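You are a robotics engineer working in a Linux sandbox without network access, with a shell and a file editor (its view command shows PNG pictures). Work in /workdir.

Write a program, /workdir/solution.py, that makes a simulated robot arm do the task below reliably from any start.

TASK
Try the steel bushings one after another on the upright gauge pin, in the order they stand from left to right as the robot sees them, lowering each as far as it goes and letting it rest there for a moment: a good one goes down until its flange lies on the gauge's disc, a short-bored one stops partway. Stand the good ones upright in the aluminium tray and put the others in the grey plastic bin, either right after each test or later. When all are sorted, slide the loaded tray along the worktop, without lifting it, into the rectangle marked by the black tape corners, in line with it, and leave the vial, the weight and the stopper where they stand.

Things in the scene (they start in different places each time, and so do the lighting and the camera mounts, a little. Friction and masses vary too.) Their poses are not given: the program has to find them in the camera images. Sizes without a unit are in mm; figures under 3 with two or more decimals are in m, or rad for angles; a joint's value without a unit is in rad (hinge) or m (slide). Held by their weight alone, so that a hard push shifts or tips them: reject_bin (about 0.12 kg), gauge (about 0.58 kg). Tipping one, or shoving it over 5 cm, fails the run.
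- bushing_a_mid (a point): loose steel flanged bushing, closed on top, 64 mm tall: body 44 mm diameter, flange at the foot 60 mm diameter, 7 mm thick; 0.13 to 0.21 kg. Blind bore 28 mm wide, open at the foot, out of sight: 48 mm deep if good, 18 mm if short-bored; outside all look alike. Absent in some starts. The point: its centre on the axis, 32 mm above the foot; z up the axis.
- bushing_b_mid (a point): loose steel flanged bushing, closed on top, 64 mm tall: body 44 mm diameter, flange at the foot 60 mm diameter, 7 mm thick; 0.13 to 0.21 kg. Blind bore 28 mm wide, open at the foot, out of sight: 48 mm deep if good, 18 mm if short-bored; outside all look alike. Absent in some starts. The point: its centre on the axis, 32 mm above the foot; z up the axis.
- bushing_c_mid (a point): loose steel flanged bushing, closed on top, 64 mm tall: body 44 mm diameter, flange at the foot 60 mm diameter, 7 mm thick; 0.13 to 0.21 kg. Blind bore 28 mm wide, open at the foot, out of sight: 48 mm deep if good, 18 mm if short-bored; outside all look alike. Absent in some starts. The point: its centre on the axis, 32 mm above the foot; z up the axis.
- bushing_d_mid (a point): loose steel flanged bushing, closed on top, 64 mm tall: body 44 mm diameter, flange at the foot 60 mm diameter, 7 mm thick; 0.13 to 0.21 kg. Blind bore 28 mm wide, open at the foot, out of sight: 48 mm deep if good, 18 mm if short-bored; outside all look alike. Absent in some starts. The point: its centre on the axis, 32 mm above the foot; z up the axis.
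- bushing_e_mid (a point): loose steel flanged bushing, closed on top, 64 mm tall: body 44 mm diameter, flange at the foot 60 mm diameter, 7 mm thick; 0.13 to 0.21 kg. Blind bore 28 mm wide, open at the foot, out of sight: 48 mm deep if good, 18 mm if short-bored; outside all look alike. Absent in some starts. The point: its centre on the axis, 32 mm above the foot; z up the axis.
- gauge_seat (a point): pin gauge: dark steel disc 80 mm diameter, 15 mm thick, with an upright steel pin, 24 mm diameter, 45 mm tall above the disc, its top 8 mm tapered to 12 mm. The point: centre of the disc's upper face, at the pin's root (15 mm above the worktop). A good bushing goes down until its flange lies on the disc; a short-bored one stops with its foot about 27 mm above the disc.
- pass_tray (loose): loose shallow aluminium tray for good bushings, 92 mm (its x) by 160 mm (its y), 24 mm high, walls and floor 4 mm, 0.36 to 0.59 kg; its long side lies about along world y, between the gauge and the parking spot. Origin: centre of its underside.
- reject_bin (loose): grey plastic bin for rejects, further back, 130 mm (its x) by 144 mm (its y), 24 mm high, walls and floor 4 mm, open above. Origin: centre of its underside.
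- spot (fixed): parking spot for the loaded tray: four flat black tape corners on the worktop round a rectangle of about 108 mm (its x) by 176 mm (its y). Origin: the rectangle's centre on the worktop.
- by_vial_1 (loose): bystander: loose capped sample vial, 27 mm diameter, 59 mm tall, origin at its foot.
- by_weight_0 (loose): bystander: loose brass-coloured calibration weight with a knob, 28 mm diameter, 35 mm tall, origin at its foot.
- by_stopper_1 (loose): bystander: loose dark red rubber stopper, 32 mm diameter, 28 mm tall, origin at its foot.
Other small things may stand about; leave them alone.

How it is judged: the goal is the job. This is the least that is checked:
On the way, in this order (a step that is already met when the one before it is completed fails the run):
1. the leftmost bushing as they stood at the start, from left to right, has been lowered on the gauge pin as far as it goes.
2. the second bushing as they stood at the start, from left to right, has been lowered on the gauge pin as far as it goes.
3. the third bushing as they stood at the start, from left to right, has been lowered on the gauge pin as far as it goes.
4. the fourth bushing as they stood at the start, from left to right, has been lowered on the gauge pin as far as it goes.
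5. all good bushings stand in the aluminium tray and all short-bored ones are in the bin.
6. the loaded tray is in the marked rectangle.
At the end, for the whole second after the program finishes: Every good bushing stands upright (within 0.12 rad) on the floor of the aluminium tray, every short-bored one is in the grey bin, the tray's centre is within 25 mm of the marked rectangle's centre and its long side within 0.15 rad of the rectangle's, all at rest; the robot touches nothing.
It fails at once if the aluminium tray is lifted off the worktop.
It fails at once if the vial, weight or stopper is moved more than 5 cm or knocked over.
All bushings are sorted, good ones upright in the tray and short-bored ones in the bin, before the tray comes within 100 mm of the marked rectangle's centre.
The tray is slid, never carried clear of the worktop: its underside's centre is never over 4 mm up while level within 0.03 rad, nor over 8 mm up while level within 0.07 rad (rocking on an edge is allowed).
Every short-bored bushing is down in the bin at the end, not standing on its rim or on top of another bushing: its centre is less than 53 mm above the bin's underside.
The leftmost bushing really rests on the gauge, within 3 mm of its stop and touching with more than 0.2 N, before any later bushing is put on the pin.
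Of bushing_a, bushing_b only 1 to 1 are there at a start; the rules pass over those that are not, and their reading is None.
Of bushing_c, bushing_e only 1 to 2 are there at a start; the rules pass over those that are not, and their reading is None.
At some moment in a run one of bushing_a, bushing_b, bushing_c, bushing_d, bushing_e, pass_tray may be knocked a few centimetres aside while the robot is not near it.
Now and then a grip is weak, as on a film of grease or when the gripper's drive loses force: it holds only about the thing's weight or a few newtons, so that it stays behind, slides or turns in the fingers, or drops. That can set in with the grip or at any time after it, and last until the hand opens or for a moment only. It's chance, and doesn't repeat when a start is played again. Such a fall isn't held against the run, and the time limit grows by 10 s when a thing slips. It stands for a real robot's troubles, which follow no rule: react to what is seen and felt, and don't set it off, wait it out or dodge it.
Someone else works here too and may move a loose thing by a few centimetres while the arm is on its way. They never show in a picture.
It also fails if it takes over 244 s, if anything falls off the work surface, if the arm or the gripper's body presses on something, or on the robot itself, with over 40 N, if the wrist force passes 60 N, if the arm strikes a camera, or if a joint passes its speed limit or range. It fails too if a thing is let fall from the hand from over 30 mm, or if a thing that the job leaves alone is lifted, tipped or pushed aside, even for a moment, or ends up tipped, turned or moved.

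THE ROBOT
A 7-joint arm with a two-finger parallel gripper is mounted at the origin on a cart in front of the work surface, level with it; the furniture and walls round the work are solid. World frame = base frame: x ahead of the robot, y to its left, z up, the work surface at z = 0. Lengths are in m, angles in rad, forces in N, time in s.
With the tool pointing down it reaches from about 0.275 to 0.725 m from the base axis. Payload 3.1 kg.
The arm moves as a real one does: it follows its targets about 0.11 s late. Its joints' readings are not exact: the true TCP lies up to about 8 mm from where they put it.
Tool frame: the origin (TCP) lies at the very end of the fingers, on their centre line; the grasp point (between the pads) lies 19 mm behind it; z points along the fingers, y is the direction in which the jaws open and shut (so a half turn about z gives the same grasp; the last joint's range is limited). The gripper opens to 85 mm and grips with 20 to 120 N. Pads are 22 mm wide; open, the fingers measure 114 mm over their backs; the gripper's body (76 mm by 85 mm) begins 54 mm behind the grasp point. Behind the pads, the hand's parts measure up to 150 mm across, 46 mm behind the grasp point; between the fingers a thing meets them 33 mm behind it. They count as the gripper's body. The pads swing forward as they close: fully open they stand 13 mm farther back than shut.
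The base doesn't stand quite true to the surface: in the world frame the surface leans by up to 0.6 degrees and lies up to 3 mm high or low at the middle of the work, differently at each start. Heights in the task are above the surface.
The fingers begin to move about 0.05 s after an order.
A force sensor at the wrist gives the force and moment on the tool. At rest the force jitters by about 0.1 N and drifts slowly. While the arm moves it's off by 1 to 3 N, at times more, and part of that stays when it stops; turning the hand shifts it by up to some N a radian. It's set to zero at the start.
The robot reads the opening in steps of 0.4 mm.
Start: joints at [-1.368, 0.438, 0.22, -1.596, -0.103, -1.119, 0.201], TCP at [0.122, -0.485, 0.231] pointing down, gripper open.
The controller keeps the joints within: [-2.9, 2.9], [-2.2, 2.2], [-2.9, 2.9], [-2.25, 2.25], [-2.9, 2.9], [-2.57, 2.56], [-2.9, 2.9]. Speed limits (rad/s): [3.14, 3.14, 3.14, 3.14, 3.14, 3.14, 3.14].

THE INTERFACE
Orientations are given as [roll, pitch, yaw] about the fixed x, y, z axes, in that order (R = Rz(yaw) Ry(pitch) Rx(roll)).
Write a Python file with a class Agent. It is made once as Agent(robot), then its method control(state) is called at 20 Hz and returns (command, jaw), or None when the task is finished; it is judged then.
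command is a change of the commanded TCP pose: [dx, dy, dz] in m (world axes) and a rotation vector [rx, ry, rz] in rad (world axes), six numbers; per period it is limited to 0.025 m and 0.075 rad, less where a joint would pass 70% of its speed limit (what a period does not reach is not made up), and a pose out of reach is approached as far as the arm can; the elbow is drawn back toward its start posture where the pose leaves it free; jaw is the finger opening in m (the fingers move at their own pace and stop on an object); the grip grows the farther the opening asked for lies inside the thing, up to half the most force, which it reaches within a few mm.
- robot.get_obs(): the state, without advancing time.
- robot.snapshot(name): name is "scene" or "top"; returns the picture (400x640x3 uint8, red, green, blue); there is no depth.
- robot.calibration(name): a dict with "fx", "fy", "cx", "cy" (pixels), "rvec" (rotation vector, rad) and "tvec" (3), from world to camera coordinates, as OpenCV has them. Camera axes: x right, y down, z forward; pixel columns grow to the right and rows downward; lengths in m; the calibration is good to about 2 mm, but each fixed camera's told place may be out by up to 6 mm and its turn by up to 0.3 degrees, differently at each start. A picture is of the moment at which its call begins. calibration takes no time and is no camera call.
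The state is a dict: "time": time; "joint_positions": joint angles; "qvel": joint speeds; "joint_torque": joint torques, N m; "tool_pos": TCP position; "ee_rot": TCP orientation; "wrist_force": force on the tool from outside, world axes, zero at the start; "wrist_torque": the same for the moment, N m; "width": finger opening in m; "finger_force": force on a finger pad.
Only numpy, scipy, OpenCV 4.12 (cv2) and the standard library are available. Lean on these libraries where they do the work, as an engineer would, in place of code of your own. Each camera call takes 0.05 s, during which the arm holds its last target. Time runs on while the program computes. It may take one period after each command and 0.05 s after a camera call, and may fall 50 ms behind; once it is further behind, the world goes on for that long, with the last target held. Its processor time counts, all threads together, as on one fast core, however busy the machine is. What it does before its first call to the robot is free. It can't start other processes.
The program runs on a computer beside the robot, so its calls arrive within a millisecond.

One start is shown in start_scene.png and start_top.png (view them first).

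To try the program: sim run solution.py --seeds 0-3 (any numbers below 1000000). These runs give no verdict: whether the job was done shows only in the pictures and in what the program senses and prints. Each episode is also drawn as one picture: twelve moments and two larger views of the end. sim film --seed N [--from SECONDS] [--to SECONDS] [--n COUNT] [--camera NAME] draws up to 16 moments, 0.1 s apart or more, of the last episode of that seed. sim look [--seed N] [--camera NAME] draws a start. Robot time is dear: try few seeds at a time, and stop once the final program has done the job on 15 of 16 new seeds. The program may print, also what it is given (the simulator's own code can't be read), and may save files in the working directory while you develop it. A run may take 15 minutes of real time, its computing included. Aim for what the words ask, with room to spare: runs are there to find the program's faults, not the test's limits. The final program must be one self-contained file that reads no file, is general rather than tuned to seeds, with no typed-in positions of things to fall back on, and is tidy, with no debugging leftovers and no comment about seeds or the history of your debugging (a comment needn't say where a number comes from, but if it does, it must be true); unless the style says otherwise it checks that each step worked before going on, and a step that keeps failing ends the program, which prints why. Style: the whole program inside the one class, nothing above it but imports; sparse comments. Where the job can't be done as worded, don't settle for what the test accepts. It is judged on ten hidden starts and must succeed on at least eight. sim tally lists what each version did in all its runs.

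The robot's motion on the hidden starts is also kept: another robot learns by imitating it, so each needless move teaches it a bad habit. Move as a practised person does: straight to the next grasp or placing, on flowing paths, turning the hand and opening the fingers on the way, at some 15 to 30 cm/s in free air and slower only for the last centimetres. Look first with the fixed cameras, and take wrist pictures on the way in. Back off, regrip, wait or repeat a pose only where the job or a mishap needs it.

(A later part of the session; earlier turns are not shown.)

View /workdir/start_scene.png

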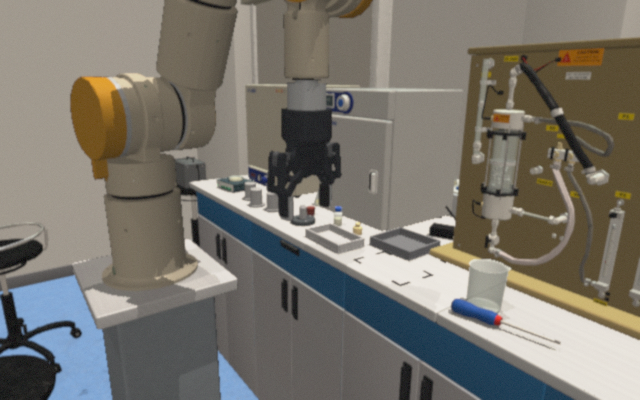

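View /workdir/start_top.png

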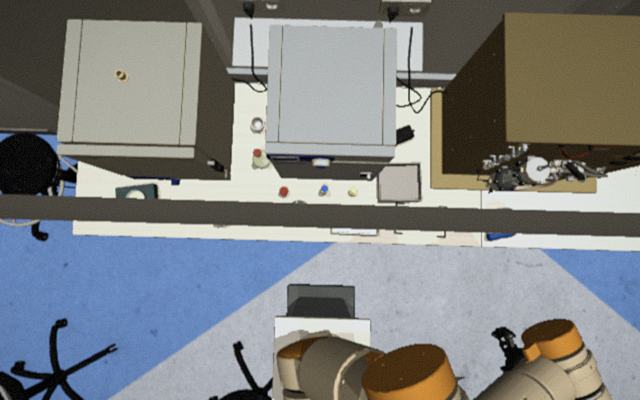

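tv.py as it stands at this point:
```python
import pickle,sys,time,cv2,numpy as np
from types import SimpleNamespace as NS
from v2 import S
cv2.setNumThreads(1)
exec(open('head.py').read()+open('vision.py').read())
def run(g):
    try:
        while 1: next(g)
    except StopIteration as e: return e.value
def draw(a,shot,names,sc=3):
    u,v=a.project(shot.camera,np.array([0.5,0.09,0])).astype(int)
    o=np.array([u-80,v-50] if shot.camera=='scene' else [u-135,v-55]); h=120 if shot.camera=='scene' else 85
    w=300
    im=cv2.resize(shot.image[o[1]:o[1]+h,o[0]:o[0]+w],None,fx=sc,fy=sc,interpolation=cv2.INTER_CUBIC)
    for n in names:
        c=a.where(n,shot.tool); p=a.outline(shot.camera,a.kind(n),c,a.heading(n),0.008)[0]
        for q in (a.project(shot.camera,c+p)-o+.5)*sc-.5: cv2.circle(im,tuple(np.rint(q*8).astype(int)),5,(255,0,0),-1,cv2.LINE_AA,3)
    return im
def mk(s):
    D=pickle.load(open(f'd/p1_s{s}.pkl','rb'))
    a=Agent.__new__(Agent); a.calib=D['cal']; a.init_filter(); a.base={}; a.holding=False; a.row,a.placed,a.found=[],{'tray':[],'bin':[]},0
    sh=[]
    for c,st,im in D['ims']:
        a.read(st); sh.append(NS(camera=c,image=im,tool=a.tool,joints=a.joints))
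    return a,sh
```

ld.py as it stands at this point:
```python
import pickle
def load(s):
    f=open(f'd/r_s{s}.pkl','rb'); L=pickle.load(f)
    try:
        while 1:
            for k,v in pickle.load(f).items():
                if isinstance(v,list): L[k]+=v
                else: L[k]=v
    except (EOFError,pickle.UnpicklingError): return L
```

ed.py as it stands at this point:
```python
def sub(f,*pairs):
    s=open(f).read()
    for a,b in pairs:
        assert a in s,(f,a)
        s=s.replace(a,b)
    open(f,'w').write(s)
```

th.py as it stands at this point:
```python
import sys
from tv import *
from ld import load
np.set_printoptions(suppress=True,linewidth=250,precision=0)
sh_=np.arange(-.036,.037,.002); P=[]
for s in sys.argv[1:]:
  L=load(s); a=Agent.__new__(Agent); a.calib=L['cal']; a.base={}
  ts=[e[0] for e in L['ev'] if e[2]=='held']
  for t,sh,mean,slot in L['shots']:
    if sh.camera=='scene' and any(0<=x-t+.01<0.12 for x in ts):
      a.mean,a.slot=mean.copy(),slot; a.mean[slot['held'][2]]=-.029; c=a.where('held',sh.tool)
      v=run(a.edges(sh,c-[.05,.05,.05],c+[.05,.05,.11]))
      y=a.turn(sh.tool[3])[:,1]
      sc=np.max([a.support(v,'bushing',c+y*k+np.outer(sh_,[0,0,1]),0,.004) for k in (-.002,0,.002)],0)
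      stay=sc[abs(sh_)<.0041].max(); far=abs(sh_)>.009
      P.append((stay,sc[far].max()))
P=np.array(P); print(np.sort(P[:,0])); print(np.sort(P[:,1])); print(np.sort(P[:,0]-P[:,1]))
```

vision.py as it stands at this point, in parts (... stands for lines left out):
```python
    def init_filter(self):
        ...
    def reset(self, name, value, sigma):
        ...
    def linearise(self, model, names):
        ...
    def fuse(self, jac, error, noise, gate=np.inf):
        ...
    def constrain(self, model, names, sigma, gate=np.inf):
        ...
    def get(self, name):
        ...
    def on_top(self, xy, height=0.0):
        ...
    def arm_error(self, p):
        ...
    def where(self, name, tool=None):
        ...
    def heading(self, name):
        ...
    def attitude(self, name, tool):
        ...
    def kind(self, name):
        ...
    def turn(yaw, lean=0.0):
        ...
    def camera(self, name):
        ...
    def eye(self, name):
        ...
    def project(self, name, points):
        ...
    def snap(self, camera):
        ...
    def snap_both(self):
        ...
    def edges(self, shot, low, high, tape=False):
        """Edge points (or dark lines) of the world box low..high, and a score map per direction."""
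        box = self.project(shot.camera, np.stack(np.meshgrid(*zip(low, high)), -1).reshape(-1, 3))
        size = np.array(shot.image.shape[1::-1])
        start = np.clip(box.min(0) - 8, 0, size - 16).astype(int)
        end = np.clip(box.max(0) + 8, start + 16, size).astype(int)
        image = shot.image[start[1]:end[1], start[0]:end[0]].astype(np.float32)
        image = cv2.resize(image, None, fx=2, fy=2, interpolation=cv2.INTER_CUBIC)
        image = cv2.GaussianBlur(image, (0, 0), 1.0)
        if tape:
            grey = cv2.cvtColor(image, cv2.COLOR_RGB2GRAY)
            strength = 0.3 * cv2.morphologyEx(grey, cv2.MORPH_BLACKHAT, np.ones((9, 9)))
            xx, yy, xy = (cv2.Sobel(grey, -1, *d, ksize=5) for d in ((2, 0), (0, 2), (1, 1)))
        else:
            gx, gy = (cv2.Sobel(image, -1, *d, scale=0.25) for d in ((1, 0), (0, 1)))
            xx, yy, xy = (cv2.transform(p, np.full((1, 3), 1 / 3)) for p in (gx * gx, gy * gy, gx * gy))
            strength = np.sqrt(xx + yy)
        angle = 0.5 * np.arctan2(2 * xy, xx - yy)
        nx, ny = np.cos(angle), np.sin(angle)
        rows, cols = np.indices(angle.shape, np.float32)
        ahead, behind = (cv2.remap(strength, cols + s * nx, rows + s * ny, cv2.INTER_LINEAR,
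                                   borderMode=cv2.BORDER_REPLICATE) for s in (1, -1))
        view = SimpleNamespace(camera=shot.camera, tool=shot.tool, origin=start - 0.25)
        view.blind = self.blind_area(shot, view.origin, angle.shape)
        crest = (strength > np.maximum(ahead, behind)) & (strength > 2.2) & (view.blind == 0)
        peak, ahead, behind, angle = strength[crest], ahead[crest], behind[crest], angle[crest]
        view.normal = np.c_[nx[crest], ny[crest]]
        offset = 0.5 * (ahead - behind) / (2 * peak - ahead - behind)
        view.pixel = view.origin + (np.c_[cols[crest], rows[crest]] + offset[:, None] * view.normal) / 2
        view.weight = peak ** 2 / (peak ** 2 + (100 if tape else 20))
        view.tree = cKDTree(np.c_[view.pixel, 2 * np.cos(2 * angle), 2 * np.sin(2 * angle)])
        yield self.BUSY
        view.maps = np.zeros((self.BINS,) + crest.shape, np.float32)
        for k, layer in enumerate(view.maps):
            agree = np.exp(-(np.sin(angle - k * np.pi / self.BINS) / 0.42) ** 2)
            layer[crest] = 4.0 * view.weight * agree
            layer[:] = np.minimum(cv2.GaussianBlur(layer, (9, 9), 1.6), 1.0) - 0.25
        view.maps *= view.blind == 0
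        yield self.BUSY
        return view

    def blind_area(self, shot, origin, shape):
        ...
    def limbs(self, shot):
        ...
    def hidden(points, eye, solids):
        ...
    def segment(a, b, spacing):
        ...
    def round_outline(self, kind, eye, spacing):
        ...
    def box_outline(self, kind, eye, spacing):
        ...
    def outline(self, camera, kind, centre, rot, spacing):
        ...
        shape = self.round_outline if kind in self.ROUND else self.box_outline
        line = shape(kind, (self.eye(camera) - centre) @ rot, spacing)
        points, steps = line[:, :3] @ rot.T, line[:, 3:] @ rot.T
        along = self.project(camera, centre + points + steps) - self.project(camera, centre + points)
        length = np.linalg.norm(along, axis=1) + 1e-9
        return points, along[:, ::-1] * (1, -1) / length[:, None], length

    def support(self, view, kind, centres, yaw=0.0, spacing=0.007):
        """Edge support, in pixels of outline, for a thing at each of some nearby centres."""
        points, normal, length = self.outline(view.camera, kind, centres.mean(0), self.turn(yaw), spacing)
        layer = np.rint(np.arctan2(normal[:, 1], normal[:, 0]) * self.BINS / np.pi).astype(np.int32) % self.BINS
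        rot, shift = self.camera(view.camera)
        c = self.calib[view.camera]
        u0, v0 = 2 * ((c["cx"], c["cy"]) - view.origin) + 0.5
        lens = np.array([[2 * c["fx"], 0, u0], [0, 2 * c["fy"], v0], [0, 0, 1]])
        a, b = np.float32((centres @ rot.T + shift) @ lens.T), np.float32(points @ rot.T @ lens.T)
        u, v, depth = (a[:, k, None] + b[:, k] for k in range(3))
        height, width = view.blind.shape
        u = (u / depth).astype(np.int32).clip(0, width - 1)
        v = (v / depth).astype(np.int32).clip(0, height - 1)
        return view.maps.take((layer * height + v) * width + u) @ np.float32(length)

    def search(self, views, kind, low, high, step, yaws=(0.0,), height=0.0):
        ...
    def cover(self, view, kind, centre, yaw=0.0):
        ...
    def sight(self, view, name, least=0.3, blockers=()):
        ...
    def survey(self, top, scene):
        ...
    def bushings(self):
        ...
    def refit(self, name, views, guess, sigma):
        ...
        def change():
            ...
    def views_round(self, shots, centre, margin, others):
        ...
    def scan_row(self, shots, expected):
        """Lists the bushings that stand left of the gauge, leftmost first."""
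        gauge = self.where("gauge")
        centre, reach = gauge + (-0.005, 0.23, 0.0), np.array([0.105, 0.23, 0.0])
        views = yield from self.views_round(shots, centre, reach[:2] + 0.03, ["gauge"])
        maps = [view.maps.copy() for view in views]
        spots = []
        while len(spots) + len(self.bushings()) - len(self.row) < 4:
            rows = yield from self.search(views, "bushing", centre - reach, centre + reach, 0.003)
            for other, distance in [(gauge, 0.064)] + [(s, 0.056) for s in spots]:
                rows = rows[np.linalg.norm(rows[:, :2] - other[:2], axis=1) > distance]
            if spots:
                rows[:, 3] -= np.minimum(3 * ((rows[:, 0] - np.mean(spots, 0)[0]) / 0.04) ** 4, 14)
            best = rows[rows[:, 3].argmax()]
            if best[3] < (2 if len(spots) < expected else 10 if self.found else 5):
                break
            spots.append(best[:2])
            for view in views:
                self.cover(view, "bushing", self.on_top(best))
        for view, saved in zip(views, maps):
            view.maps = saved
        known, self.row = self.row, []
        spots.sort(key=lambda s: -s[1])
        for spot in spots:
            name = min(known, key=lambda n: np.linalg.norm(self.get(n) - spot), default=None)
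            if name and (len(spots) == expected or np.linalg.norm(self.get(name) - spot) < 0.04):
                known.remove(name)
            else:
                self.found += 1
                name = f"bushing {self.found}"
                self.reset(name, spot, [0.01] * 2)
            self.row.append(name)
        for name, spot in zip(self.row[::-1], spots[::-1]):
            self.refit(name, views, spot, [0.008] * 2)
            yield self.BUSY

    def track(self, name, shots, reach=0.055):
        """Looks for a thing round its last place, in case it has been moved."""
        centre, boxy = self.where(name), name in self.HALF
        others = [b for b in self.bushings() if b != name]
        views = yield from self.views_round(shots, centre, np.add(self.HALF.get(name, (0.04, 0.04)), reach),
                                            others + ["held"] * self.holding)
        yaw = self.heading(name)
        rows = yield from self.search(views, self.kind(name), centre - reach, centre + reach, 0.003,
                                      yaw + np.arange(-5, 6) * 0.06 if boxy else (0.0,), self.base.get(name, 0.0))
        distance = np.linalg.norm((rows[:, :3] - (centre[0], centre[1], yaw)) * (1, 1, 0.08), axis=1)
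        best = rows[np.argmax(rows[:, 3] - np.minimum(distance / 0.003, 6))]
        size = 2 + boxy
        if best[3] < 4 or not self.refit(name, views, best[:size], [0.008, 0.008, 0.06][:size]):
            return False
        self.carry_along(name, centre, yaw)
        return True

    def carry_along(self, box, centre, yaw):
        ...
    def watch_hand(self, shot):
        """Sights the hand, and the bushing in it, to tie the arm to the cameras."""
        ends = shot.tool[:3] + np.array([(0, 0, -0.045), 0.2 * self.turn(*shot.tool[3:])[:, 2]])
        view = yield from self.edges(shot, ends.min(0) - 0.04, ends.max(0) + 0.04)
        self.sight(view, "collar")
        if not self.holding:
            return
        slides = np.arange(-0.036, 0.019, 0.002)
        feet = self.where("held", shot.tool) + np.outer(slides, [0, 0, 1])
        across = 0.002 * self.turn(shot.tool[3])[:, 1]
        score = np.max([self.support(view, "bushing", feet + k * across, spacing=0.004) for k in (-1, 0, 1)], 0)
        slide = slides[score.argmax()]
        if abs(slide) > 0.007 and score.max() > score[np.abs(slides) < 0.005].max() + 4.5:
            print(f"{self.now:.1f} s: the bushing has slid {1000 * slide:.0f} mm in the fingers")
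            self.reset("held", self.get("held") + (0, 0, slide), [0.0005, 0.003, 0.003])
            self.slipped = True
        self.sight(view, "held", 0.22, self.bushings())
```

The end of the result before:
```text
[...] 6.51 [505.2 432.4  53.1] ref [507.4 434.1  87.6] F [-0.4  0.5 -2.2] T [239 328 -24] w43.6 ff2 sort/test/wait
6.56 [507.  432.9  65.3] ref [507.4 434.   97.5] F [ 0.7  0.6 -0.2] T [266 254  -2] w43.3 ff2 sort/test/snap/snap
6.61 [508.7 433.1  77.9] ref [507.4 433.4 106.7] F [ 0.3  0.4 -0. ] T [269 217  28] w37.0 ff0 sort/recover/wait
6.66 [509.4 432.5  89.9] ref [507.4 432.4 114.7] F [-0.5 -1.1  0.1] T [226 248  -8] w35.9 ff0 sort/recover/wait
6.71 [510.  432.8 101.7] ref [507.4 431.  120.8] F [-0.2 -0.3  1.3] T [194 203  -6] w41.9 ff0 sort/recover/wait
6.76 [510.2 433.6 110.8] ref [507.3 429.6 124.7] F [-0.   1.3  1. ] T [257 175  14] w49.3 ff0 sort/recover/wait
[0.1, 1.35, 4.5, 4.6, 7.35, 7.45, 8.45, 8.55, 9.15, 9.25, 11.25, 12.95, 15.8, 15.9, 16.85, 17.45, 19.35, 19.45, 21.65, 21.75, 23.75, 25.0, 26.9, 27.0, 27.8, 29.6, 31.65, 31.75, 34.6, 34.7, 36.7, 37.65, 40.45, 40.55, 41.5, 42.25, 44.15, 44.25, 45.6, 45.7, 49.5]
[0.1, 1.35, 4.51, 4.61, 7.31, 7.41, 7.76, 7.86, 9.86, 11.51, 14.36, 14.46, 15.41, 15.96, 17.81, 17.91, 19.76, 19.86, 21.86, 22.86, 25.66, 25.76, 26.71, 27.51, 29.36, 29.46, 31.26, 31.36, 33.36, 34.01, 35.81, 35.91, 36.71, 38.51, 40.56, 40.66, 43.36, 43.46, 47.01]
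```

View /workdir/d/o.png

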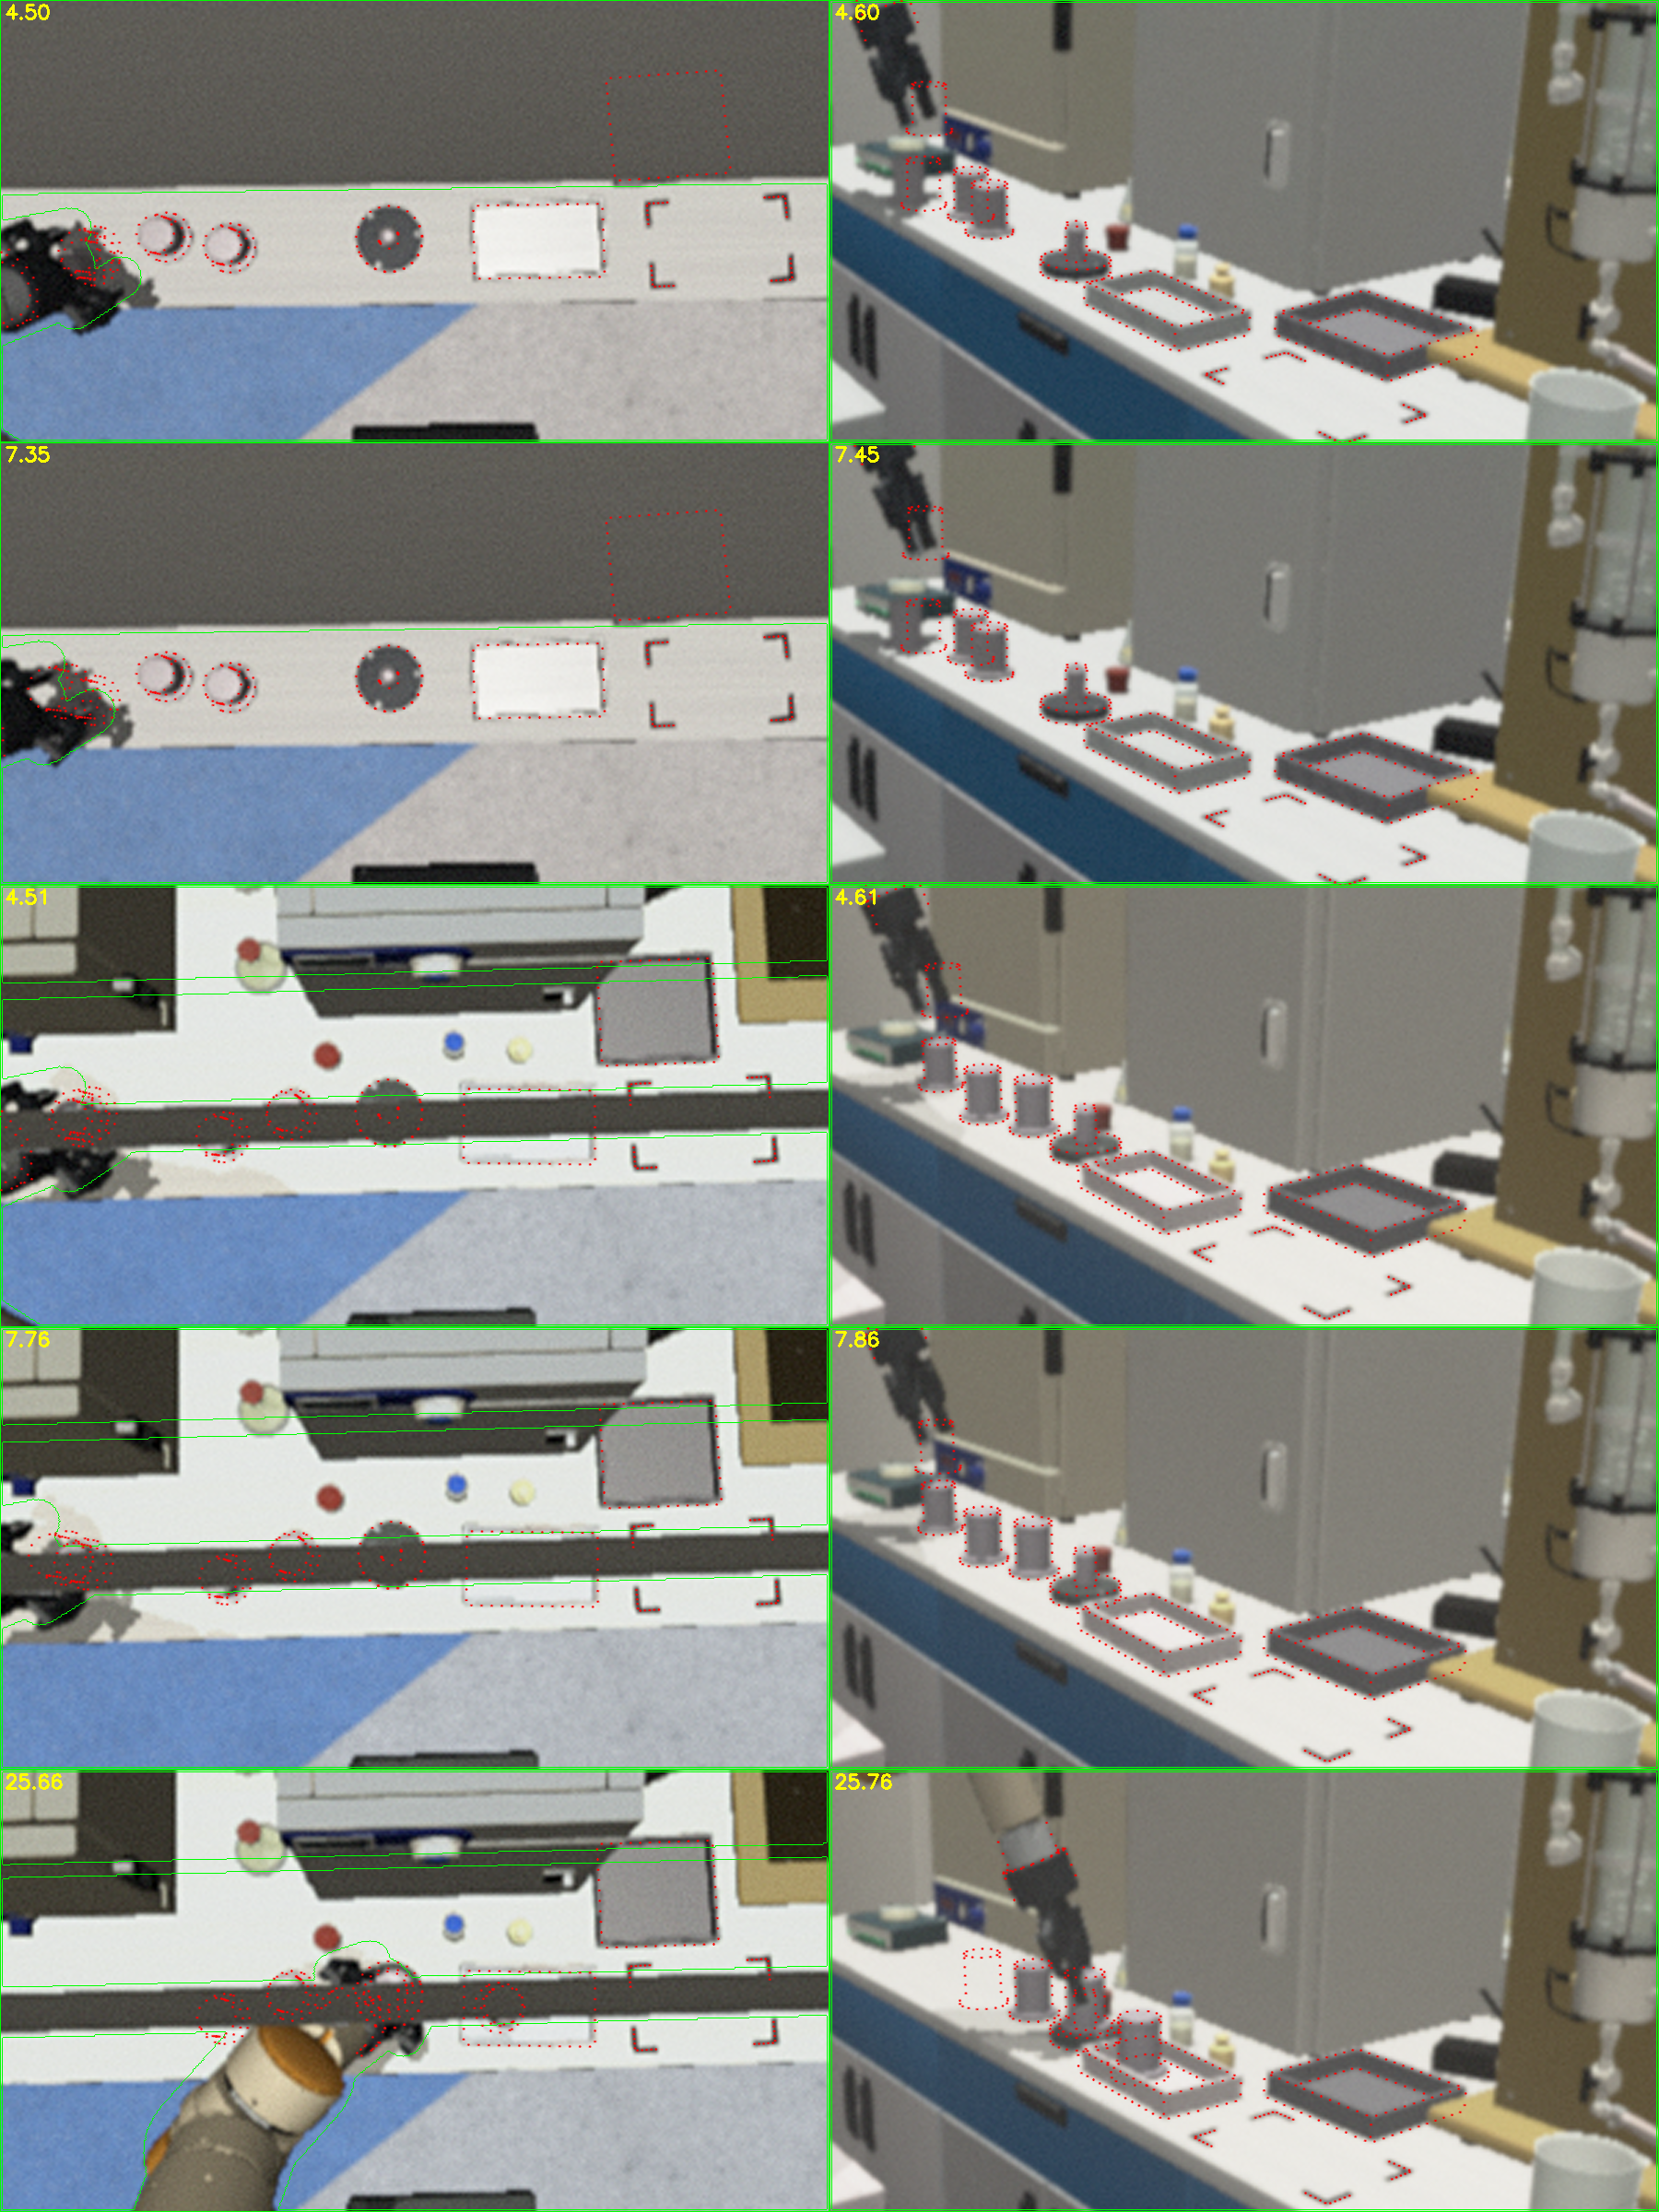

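```bash
cd /workdir; cat > tt.py <<'E'
import sys
from tv import *
from ld import load
np.set_printoptions(suppress=True,linewidth=250,precision=1)
# margin of the true place over the best wrong place, for every hover picture
for s in sys.argv[1:]:
  L=load(s); a=Agent.__new__(Agent); a.calib=L['cal']; a.base={}; ph={round(x[0]['time'],2):x[4] for x in L['st']}; out=[]
  for i,(t,sh,mean,slot) in enumerate(L['shots']):
    k=[v for u,v in ph.items() if u<t-.051][-1]
    if sh.camera=='scene' and 'pick/hover' in k:
      a.mean,a.slot=L['shots'][i+1][2].copy(),L['shots'][i+1][3]
      B=[n for n in a.slot if n.startswith('bush')]; n=min(B,key=lambda n:np.linalg.norm(a.get(n)-sh.tool[:2])); c=a.where(n)
      vs=run(a.views_round([sh,L['shots'][i-1][1]],c,[.1,.1],[b for b in B if b!=n]))
      for v in (vs[:1],vs):
        r=run(a.search(v,'bushing',c-.055,c+.055,.003)); d=np.linalg.norm(r[:,:2]-c[:2],axis=1); out.append('%d/%d'%(r[d<.006,3].max(),r[d>.018,3].max()))
      if s=='3' and t<5: b=r[r[:,3].argmax()]; out.append(str((b*[1e3,1e3,0,1])))
      out.append('|')
  print(s,*out)
E
python3 tt.py 0 1 2 3 4 5 20 43; cp vision.py vision.bak
python3 - <<'E'
from ed import sub
sub('vision.py',('''            strength = np.sqrt(xx + yy)
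''','''            shade = cv2.dilate(cv2.cvtColor(image, cv2.COLOR_RGB2GRAY), np.ones((7, 7)))
            strength = np.sqrt(xx + yy) * np.clip(190 / (shade + 1), 1.0, 1.8)
'''))
E
python3 tt.py 0 1 2 3 4 5 20 43; python3 th.py 0 20 43 2 | tail -2
```

```text
0 2/6 7/6 | 8/8 6/8 | 13/9 13/9 |
1 17/11 30/11 | 11/4 14/4 | 30/13 30/13 |
2 6/3 13/7 | 15/5 14/5 | 22/14 22/13 | 21/13 21/13 |
3 -14/4 -17/3 [457.  474.7   0.    3. ] | 11/6 45/-1 | 8/7 8/7 | 19/10 19/10 |
4 20/10 21/10 | 19/11 25/10 | 31/13 31/13 | 28/13 28/13 |
5 8/2 20/5 | 17/8 19/7 | 14/7 14/6 | 24/14 24/14 |
20 12/9 15/11 | 12/10 10/10 | 20/16 20/16 |
43 6/4 6/4 | 5/4 5/4 | 20/11 20/11 | 2/3 2/3 |
0 2/6 9/6 | 10/8 9/8 | 14/10 14/10 |
1 17/11 29/11 | 10/4 14/4 | 30/13 30/13 |
2 6/3 14/7 | 14/5 13/4 | 22/14 22/13 | 21/13 21/13 |
3 -10/7 -14/6 [448.  453.7   0.    6.9] | 12/9 47/2 | 9/7 9/7 | 20/11 20/11 |
4 20/12 21/11 | 20/12 25/11 | 30/14 30/14 | 27/13 27/13 |
5 9/5 21/6 | 18/8 20/7 | 14/7 14/6 | 23/13 23/13 |
20 12/10 16/10 | 13/11 11/11 | 21/16 21/16 |
43 6/6 6/6 | 6/5 6/5 | 20/11 20/11 | 3/4 3/4 |
[-3. -3. -1. -1. -0.  0.  2.  2.  2.  3.  3.  4.  4.  4.  4.  4.  5.  5.  5.  5.  5.  5.  5.  6.  6.  6.  6.  7.  7.  7.  7.  7.  8.  8.  8.  8.  8.  8.  8.  8.  9.  9.  9. 10. 10. 10. 11. 11. 11. 11. 11. 11. 11. 11. 11. 12. 12. 12. 13. 13. 13. 13.
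 15. 15. 15. 16. 16. 16. 17. 17. 17. 17. 18. 19. 20.]
```

```bash
cd /workdir; cat > tt2.py <<'E'
import sys
from tv import *
from ld import load
T=[]
for s in sys.argv[1:]:
  L=load(s); a=Agent.__new__(Agent); a.calib=L['cal']; a.base={}; ph={round(x[0]['time'],2):x[4] for x in L['st']}; out=[]
  for i,(t,sh,mean,slot) in enumerate(L['shots']):
    k=[v for u,v in ph.items() if u<t-.051][-1]
    if sh.camera=='scene' and 'pick/hover' in k:
      a.mean,a.slot=L['shots'][i+1][2].copy(),L['shots'][i+1][3]
      B=[n for n in a.slot if n.startswith('bush')]; n=min(B,key=lambda n:np.linalg.norm(a.get(n)-sh.tool[:2])); c=a.where(n)
      v=run(a.views_round([sh],c,[.1,.1],[b for b in B if b!=n]))
      r=run(a.search(v,'bushing',c-.055,c+.055,.003)); d=np.linalg.norm(r[:,:2]-c[:2],axis=1); w=r[d>.018]; w=w[w[:,3].argmax()]
      if r[d<.006,3].max()-w[3]>3: continue
      o=a.project('scene',c).astype(int)-[18,28]; sc=9
      im=cv2.resize(sh.image[o[1]:o[1]+40,o[0]:o[0]+36],None,fx=sc,fy=sc,interpolation=cv2.INTER_CUBIC); i2=im.copy()
      for q,wt in zip((v[0].pixel-o+.5)*sc,v[0].weight): cv2.circle(i2,q.astype(int),1,(int(255*wt),int(255*wt),0),-1)
      for cc,col in ((c,(255,0,0)),(a.on_top(w),(0,0,255))):
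        for q in (a.project('scene',cc+a.outline('scene','bushing',cc,np.eye(3),0.007)[0])-o+.5)*sc: cv2.circle(i2,q.astype(int),2,col,-1)
      cv2.putText(im,f'{s} {t:.1f}',(2,15),0,.5,(255,255,0),1); T.append(np.vstack([im,i2]))
T=(T+[T[0]*0]*12)[:12]
cv2.imwrite('d/o1.png',np.vstack([np.hstack(T[:6]),np.hstack(T[6:])])[...,::-1])
E
python3 tt2.py 0 1 2 3 4 5 20 43
```

View /workdir/d/o1.png

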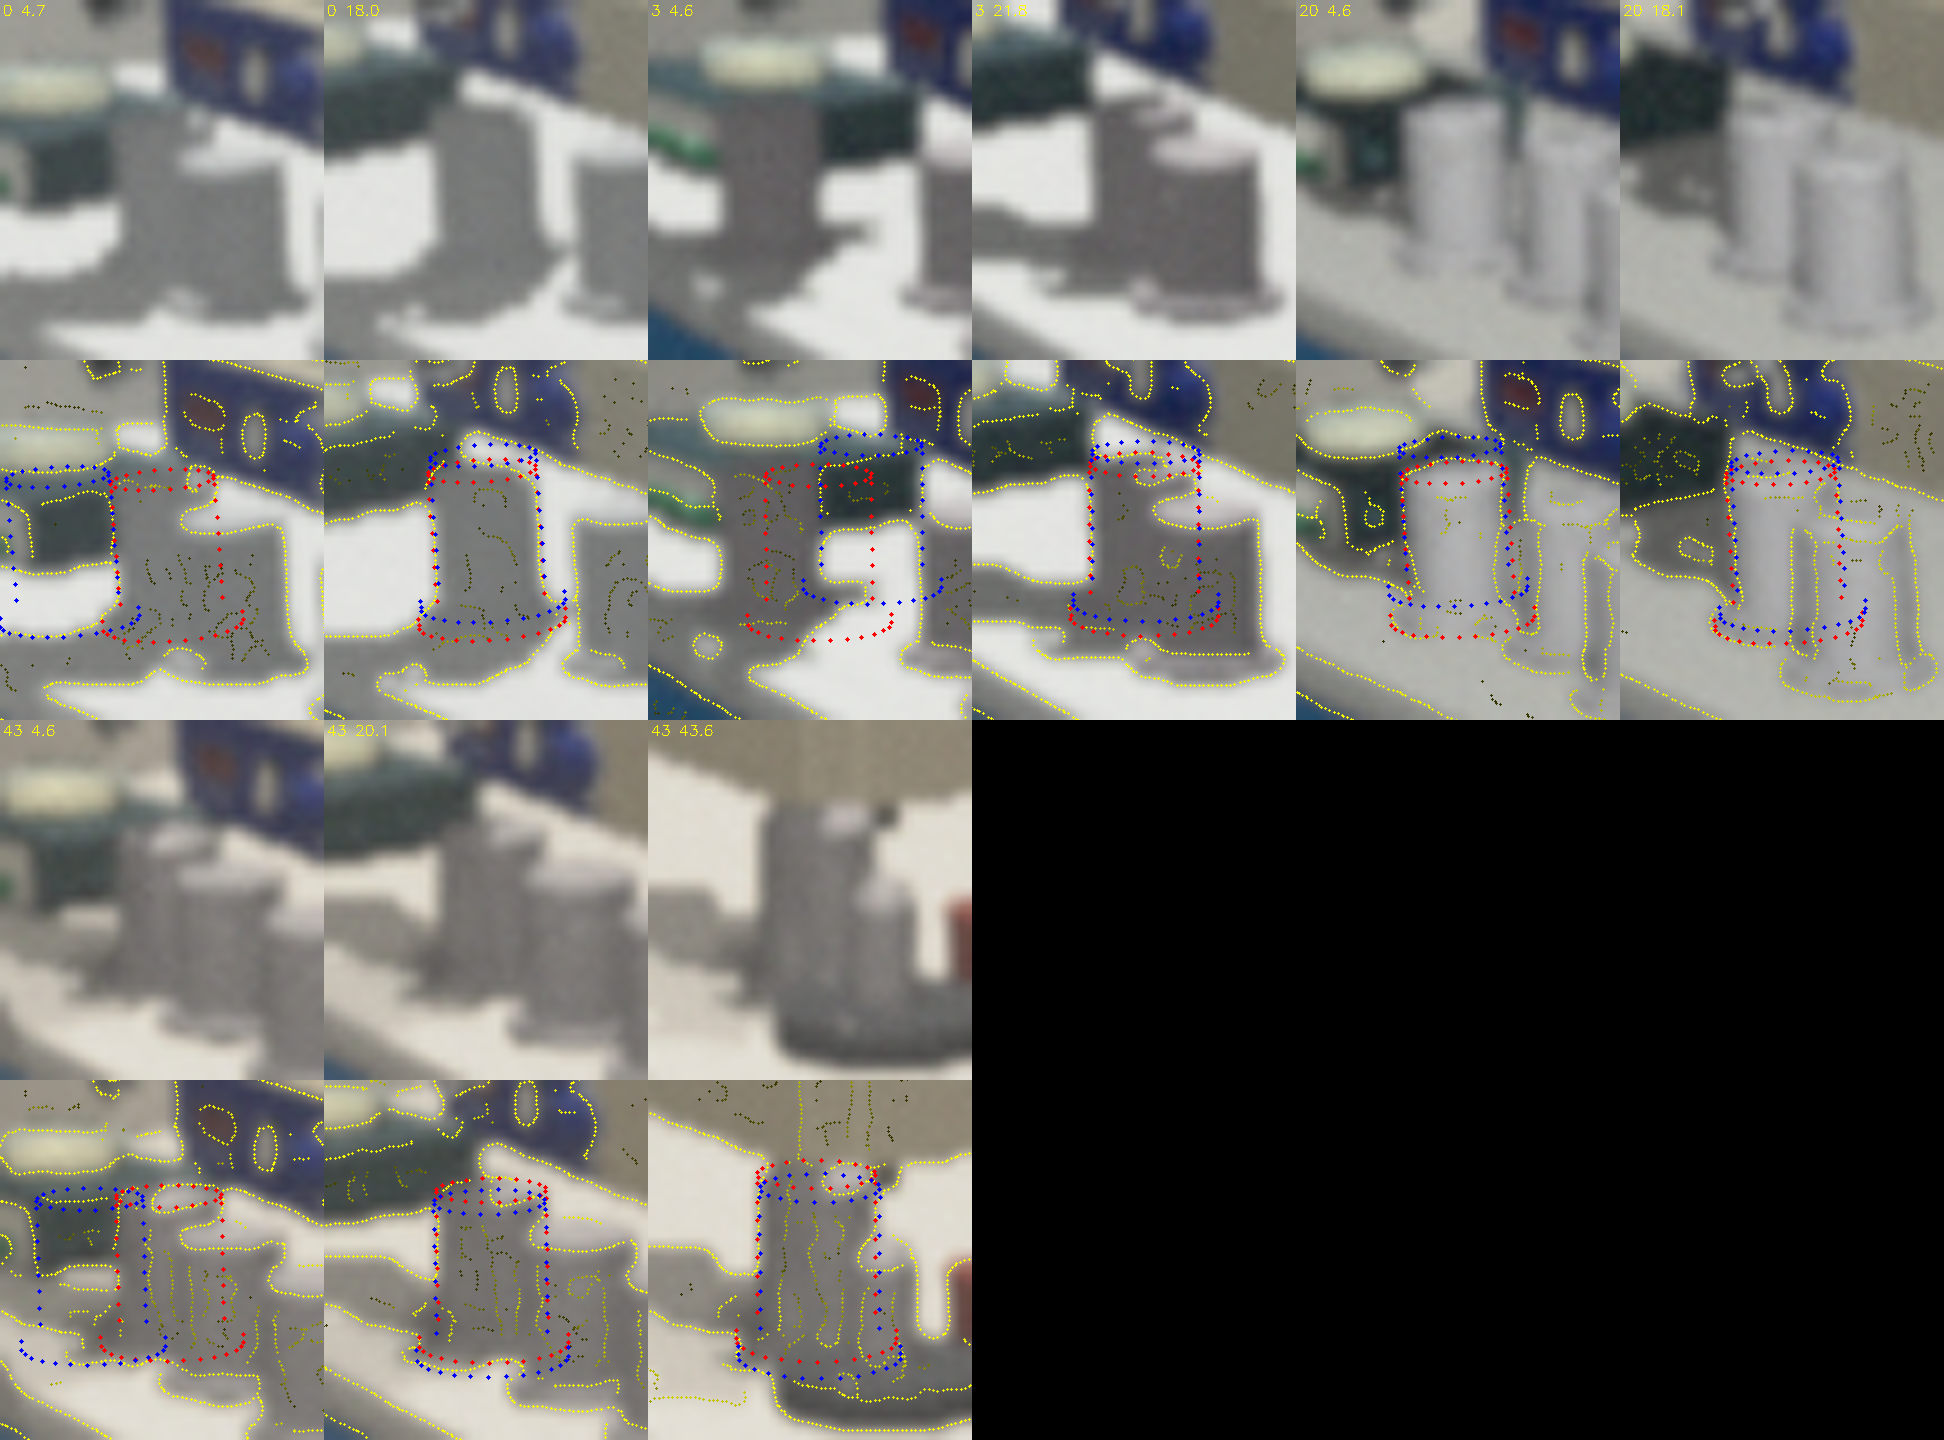

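```bash
cd /workdir; python3 - <<'E'
from ed import sub
sub('vision.py',('''        view.maps = np.zeros((self.BINS,) + crest.shape, np.float32)
        for k, layer in enumerate(view.maps):
''','''        view.maps = np.zeros((self.BINS + 1,) + crest.shape, np.float32)
        view.maps[-1][crest] = -4.0 * peak ** 2 / (peak ** 2 + 80) * (peak > 4) * view.normal[:, 1] ** 2
        view.maps[-1] = cv2.GaussianBlur(view.maps[-1], (9, 9), 1.6)
        for k, layer in enumerate(view.maps[:-1]):
'''),('''and a score map per direction."""''','''with score maps.

        There is one map per edge direction, and a last one that penalises level edges.
        """'''),
("yaw=0.0, spacing=0.007):","yaw=0.0, spacing=0.007, bare=True):"),
('''        rot, shift = self.camera(view.camera)
        c = self.calib[view.camera]
''','''        if bare and kind == "bushing" and view.camera == "scene":
            # A bushing's smooth side shows no level edges.
            sight = self.eye("scene") - centres[0]
            side = np.stack(np.meshgrid(0.02, (-0.012, 0, 0.012), np.arange(0.018, 0.054, 0.004)), -1).reshape(-1, 3)
            points = np.vstack([points, side @ self.turn(np.arctan2(sight[1], sight[0])).T])
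            layer, length = np.r_[layer, np.full(len(side), self.BINS)], np.r_[length, np.full(len(side), 1.3)]
        rot, shift = self.camera(view.camera)
        c = self.calib[view.camera]
'''),("feet + k * across, spacing=0.004)","feet + k * across, 0.0, 0.004, False)"),
('''others + ["held"] * self.holding)''','''others + ["held"] * self.holding)'''),
('''        others = [b for b in self.bushings() if b != name]
        views = yield from self.views_round''','''        others = [b for b in self.bushings() if b != name]
        if np.linalg.norm(centre - self.where("gauge")) > 0.06:
            others.append("gauge")
        views = yield from self.views_round'''),
('''        if best[3] < 4 or not''','''        if best[3] < 2 or not'''))
E
python3 tt.py 0 1 2 3 4 5 20 43
cat > tv4.py <<'E'
from tv import *
N=dict(zip(S,[3,3,4,3,3,3,4,3,3,4,3,3,4,4,3,4,3,4,4,3,3,4,4,3,3,3]))
src=open('vision.py').read().replace("            if best[3] < (2 if","            self.dbg.append(int(best[3]))\n            if best[3] < (2 if")
exec(open('head.py').read()+src); import tv; tv.Agent=Agent
for s in S:
    a,sh=mk(s); a.dbg=[]; run(a.survey(sh[0],sh[2])); run(a.scan_row([sh[2],sh[0]],3)); d=a.dbg; n=len(a.row); p=[a.get(b) for b in a.row]
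    a.dbg=[]; a.row=[]; a.found=0; run(a.scan_row([sh[2]],3))
    print(s,N[s],n,d,'scene only',a.dbg,[int(1e3*min(np.linalg.norm(a.get(b)-q) for b in a.row)) for q in p])
E
OMP_NUM_THREADS=1 python3 tv4.py
```

```text
0 2/2 9/6 | 10/8 9/8 | 14/9 14/9 |
1 15/8 28/10 | 9/2 12/2 | 29/11 29/11 |
2 6/3 14/7 | 13/4 12/4 | 22/13 22/13 | 21/12 21/12 |
3 -17/6 -19/6 [448.  453.7   0.    6.3] | 12/8 47/1 | 9/7 9/7 | 19/10 19/10 |
4 20/11 21/10 | 20/10 25/9 | 30/11 30/11 | 26/11 26/11 |
5 8/4 20/4 | 17/7 19/6 | 13/5 13/5 | 22/10 22/10 |
20 12/9 16/10 | 13/11 11/11 | 21/16 21/16 |
43 6/5 6/4 | 5/4 5/4 | 19/10 19/10 | 2/3 2/3 |
0 3 3 [57, 44, 45, -11] scene only [30, 16, 17, -1] [1, 1, 1]
1 3 3 [68, 57, 49, -6] scene only [26, 17, 6, 1] [3, 1, 0]
2 4 4 [54, 34, 31, 25] scene only [27, 17, 12, 15] [5, 1, 4, 2]
3 3 3 [67, 65, 52, -13] scene only [22, 18, 11, 3] [0, 1, 0]
4 3 3 [36, 31, 28, -5] scene only [30, 28, 26, -1] [1, 0, 2]
11 3 3 [45, 43, 33, 3] scene only [20, 19, 14, 2] [0, 1, 3]
12 4 4 [69, 66, 50, 49] scene only [28, 28, 18, 11] [0, 3, 1, 1]
20 3 3 [45, 30, 15, -2] scene only [15, 6, 4, 1] [9, 6, 4]
23 3 3 [53, 45, 35, -1] scene only [21, 17, 4, 0] [2, 2, 0]
25 4 4 [51, 37, 40, 34] scene only [21, 17, 11, 5] [1, 1, 3, 0]
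29 3 3 [31, 22, 18, 0] scene only [28, 19, 18, 2] [3, 1, 1]
32 3 3 [64, 60, 54, -16] scene only [21, 20, 14, 2] [0, 2, 2]
43 4 4 [23, 9, 9, 14] scene only [23, 11, 9, 14] [0, 0, 2, 0]
44 4 4 [55, 51, 47, 42] scene only [24, 15, 14, 11] [1, 2, 0, 0]
45 3 3 [52, 48, 37, -2] scene only [19, 12, 11, 0] [0, 2, 1]
50 4 4 [24, 22, 12, 8] scene only [18, 11, 5, 7] [1, 0, 3, 1]
52 3 3 [48, 42, 39, -10] scene only [15, 15, 14, 0] [3, 0, 1]
56 4 4 [27, 20, 12, 7] scene only [15, 15, 14, 10] [1, 0, 1, 1]
62 4 4 [44, 43, 40, 21] scene only [25, 20, 18, 5] [2, 5, 2, 1]
65 3 3 [25, 22, 20, 2] scene only [24, 18, 10, 2] [3, 0, 1]
66 3 3 [41, 21, 16, -5] scene only [19, 8, 3, -4] [2, 1, 1]
67 4 4 [45, 40, 31, 32] scene only [22, 22, 16, 15] [3, 2, 6, 7]
68 4 4 [48, 32, 27, 33] scene only [16, 13, 12, 8] [1, 3, 0, 0]
70 3 3 [65, 62, 60, -9] scene only [25, 25, 21, 2] [2, 2, 1]
76 3 3 [44, 43, 32, -2] scene only [16, 15, 2, 2] [1, 3, 2]
77 3 3 [50, 44, 44, 1] scene only [13, 12, 3, 1] [5, 2, 4]
```

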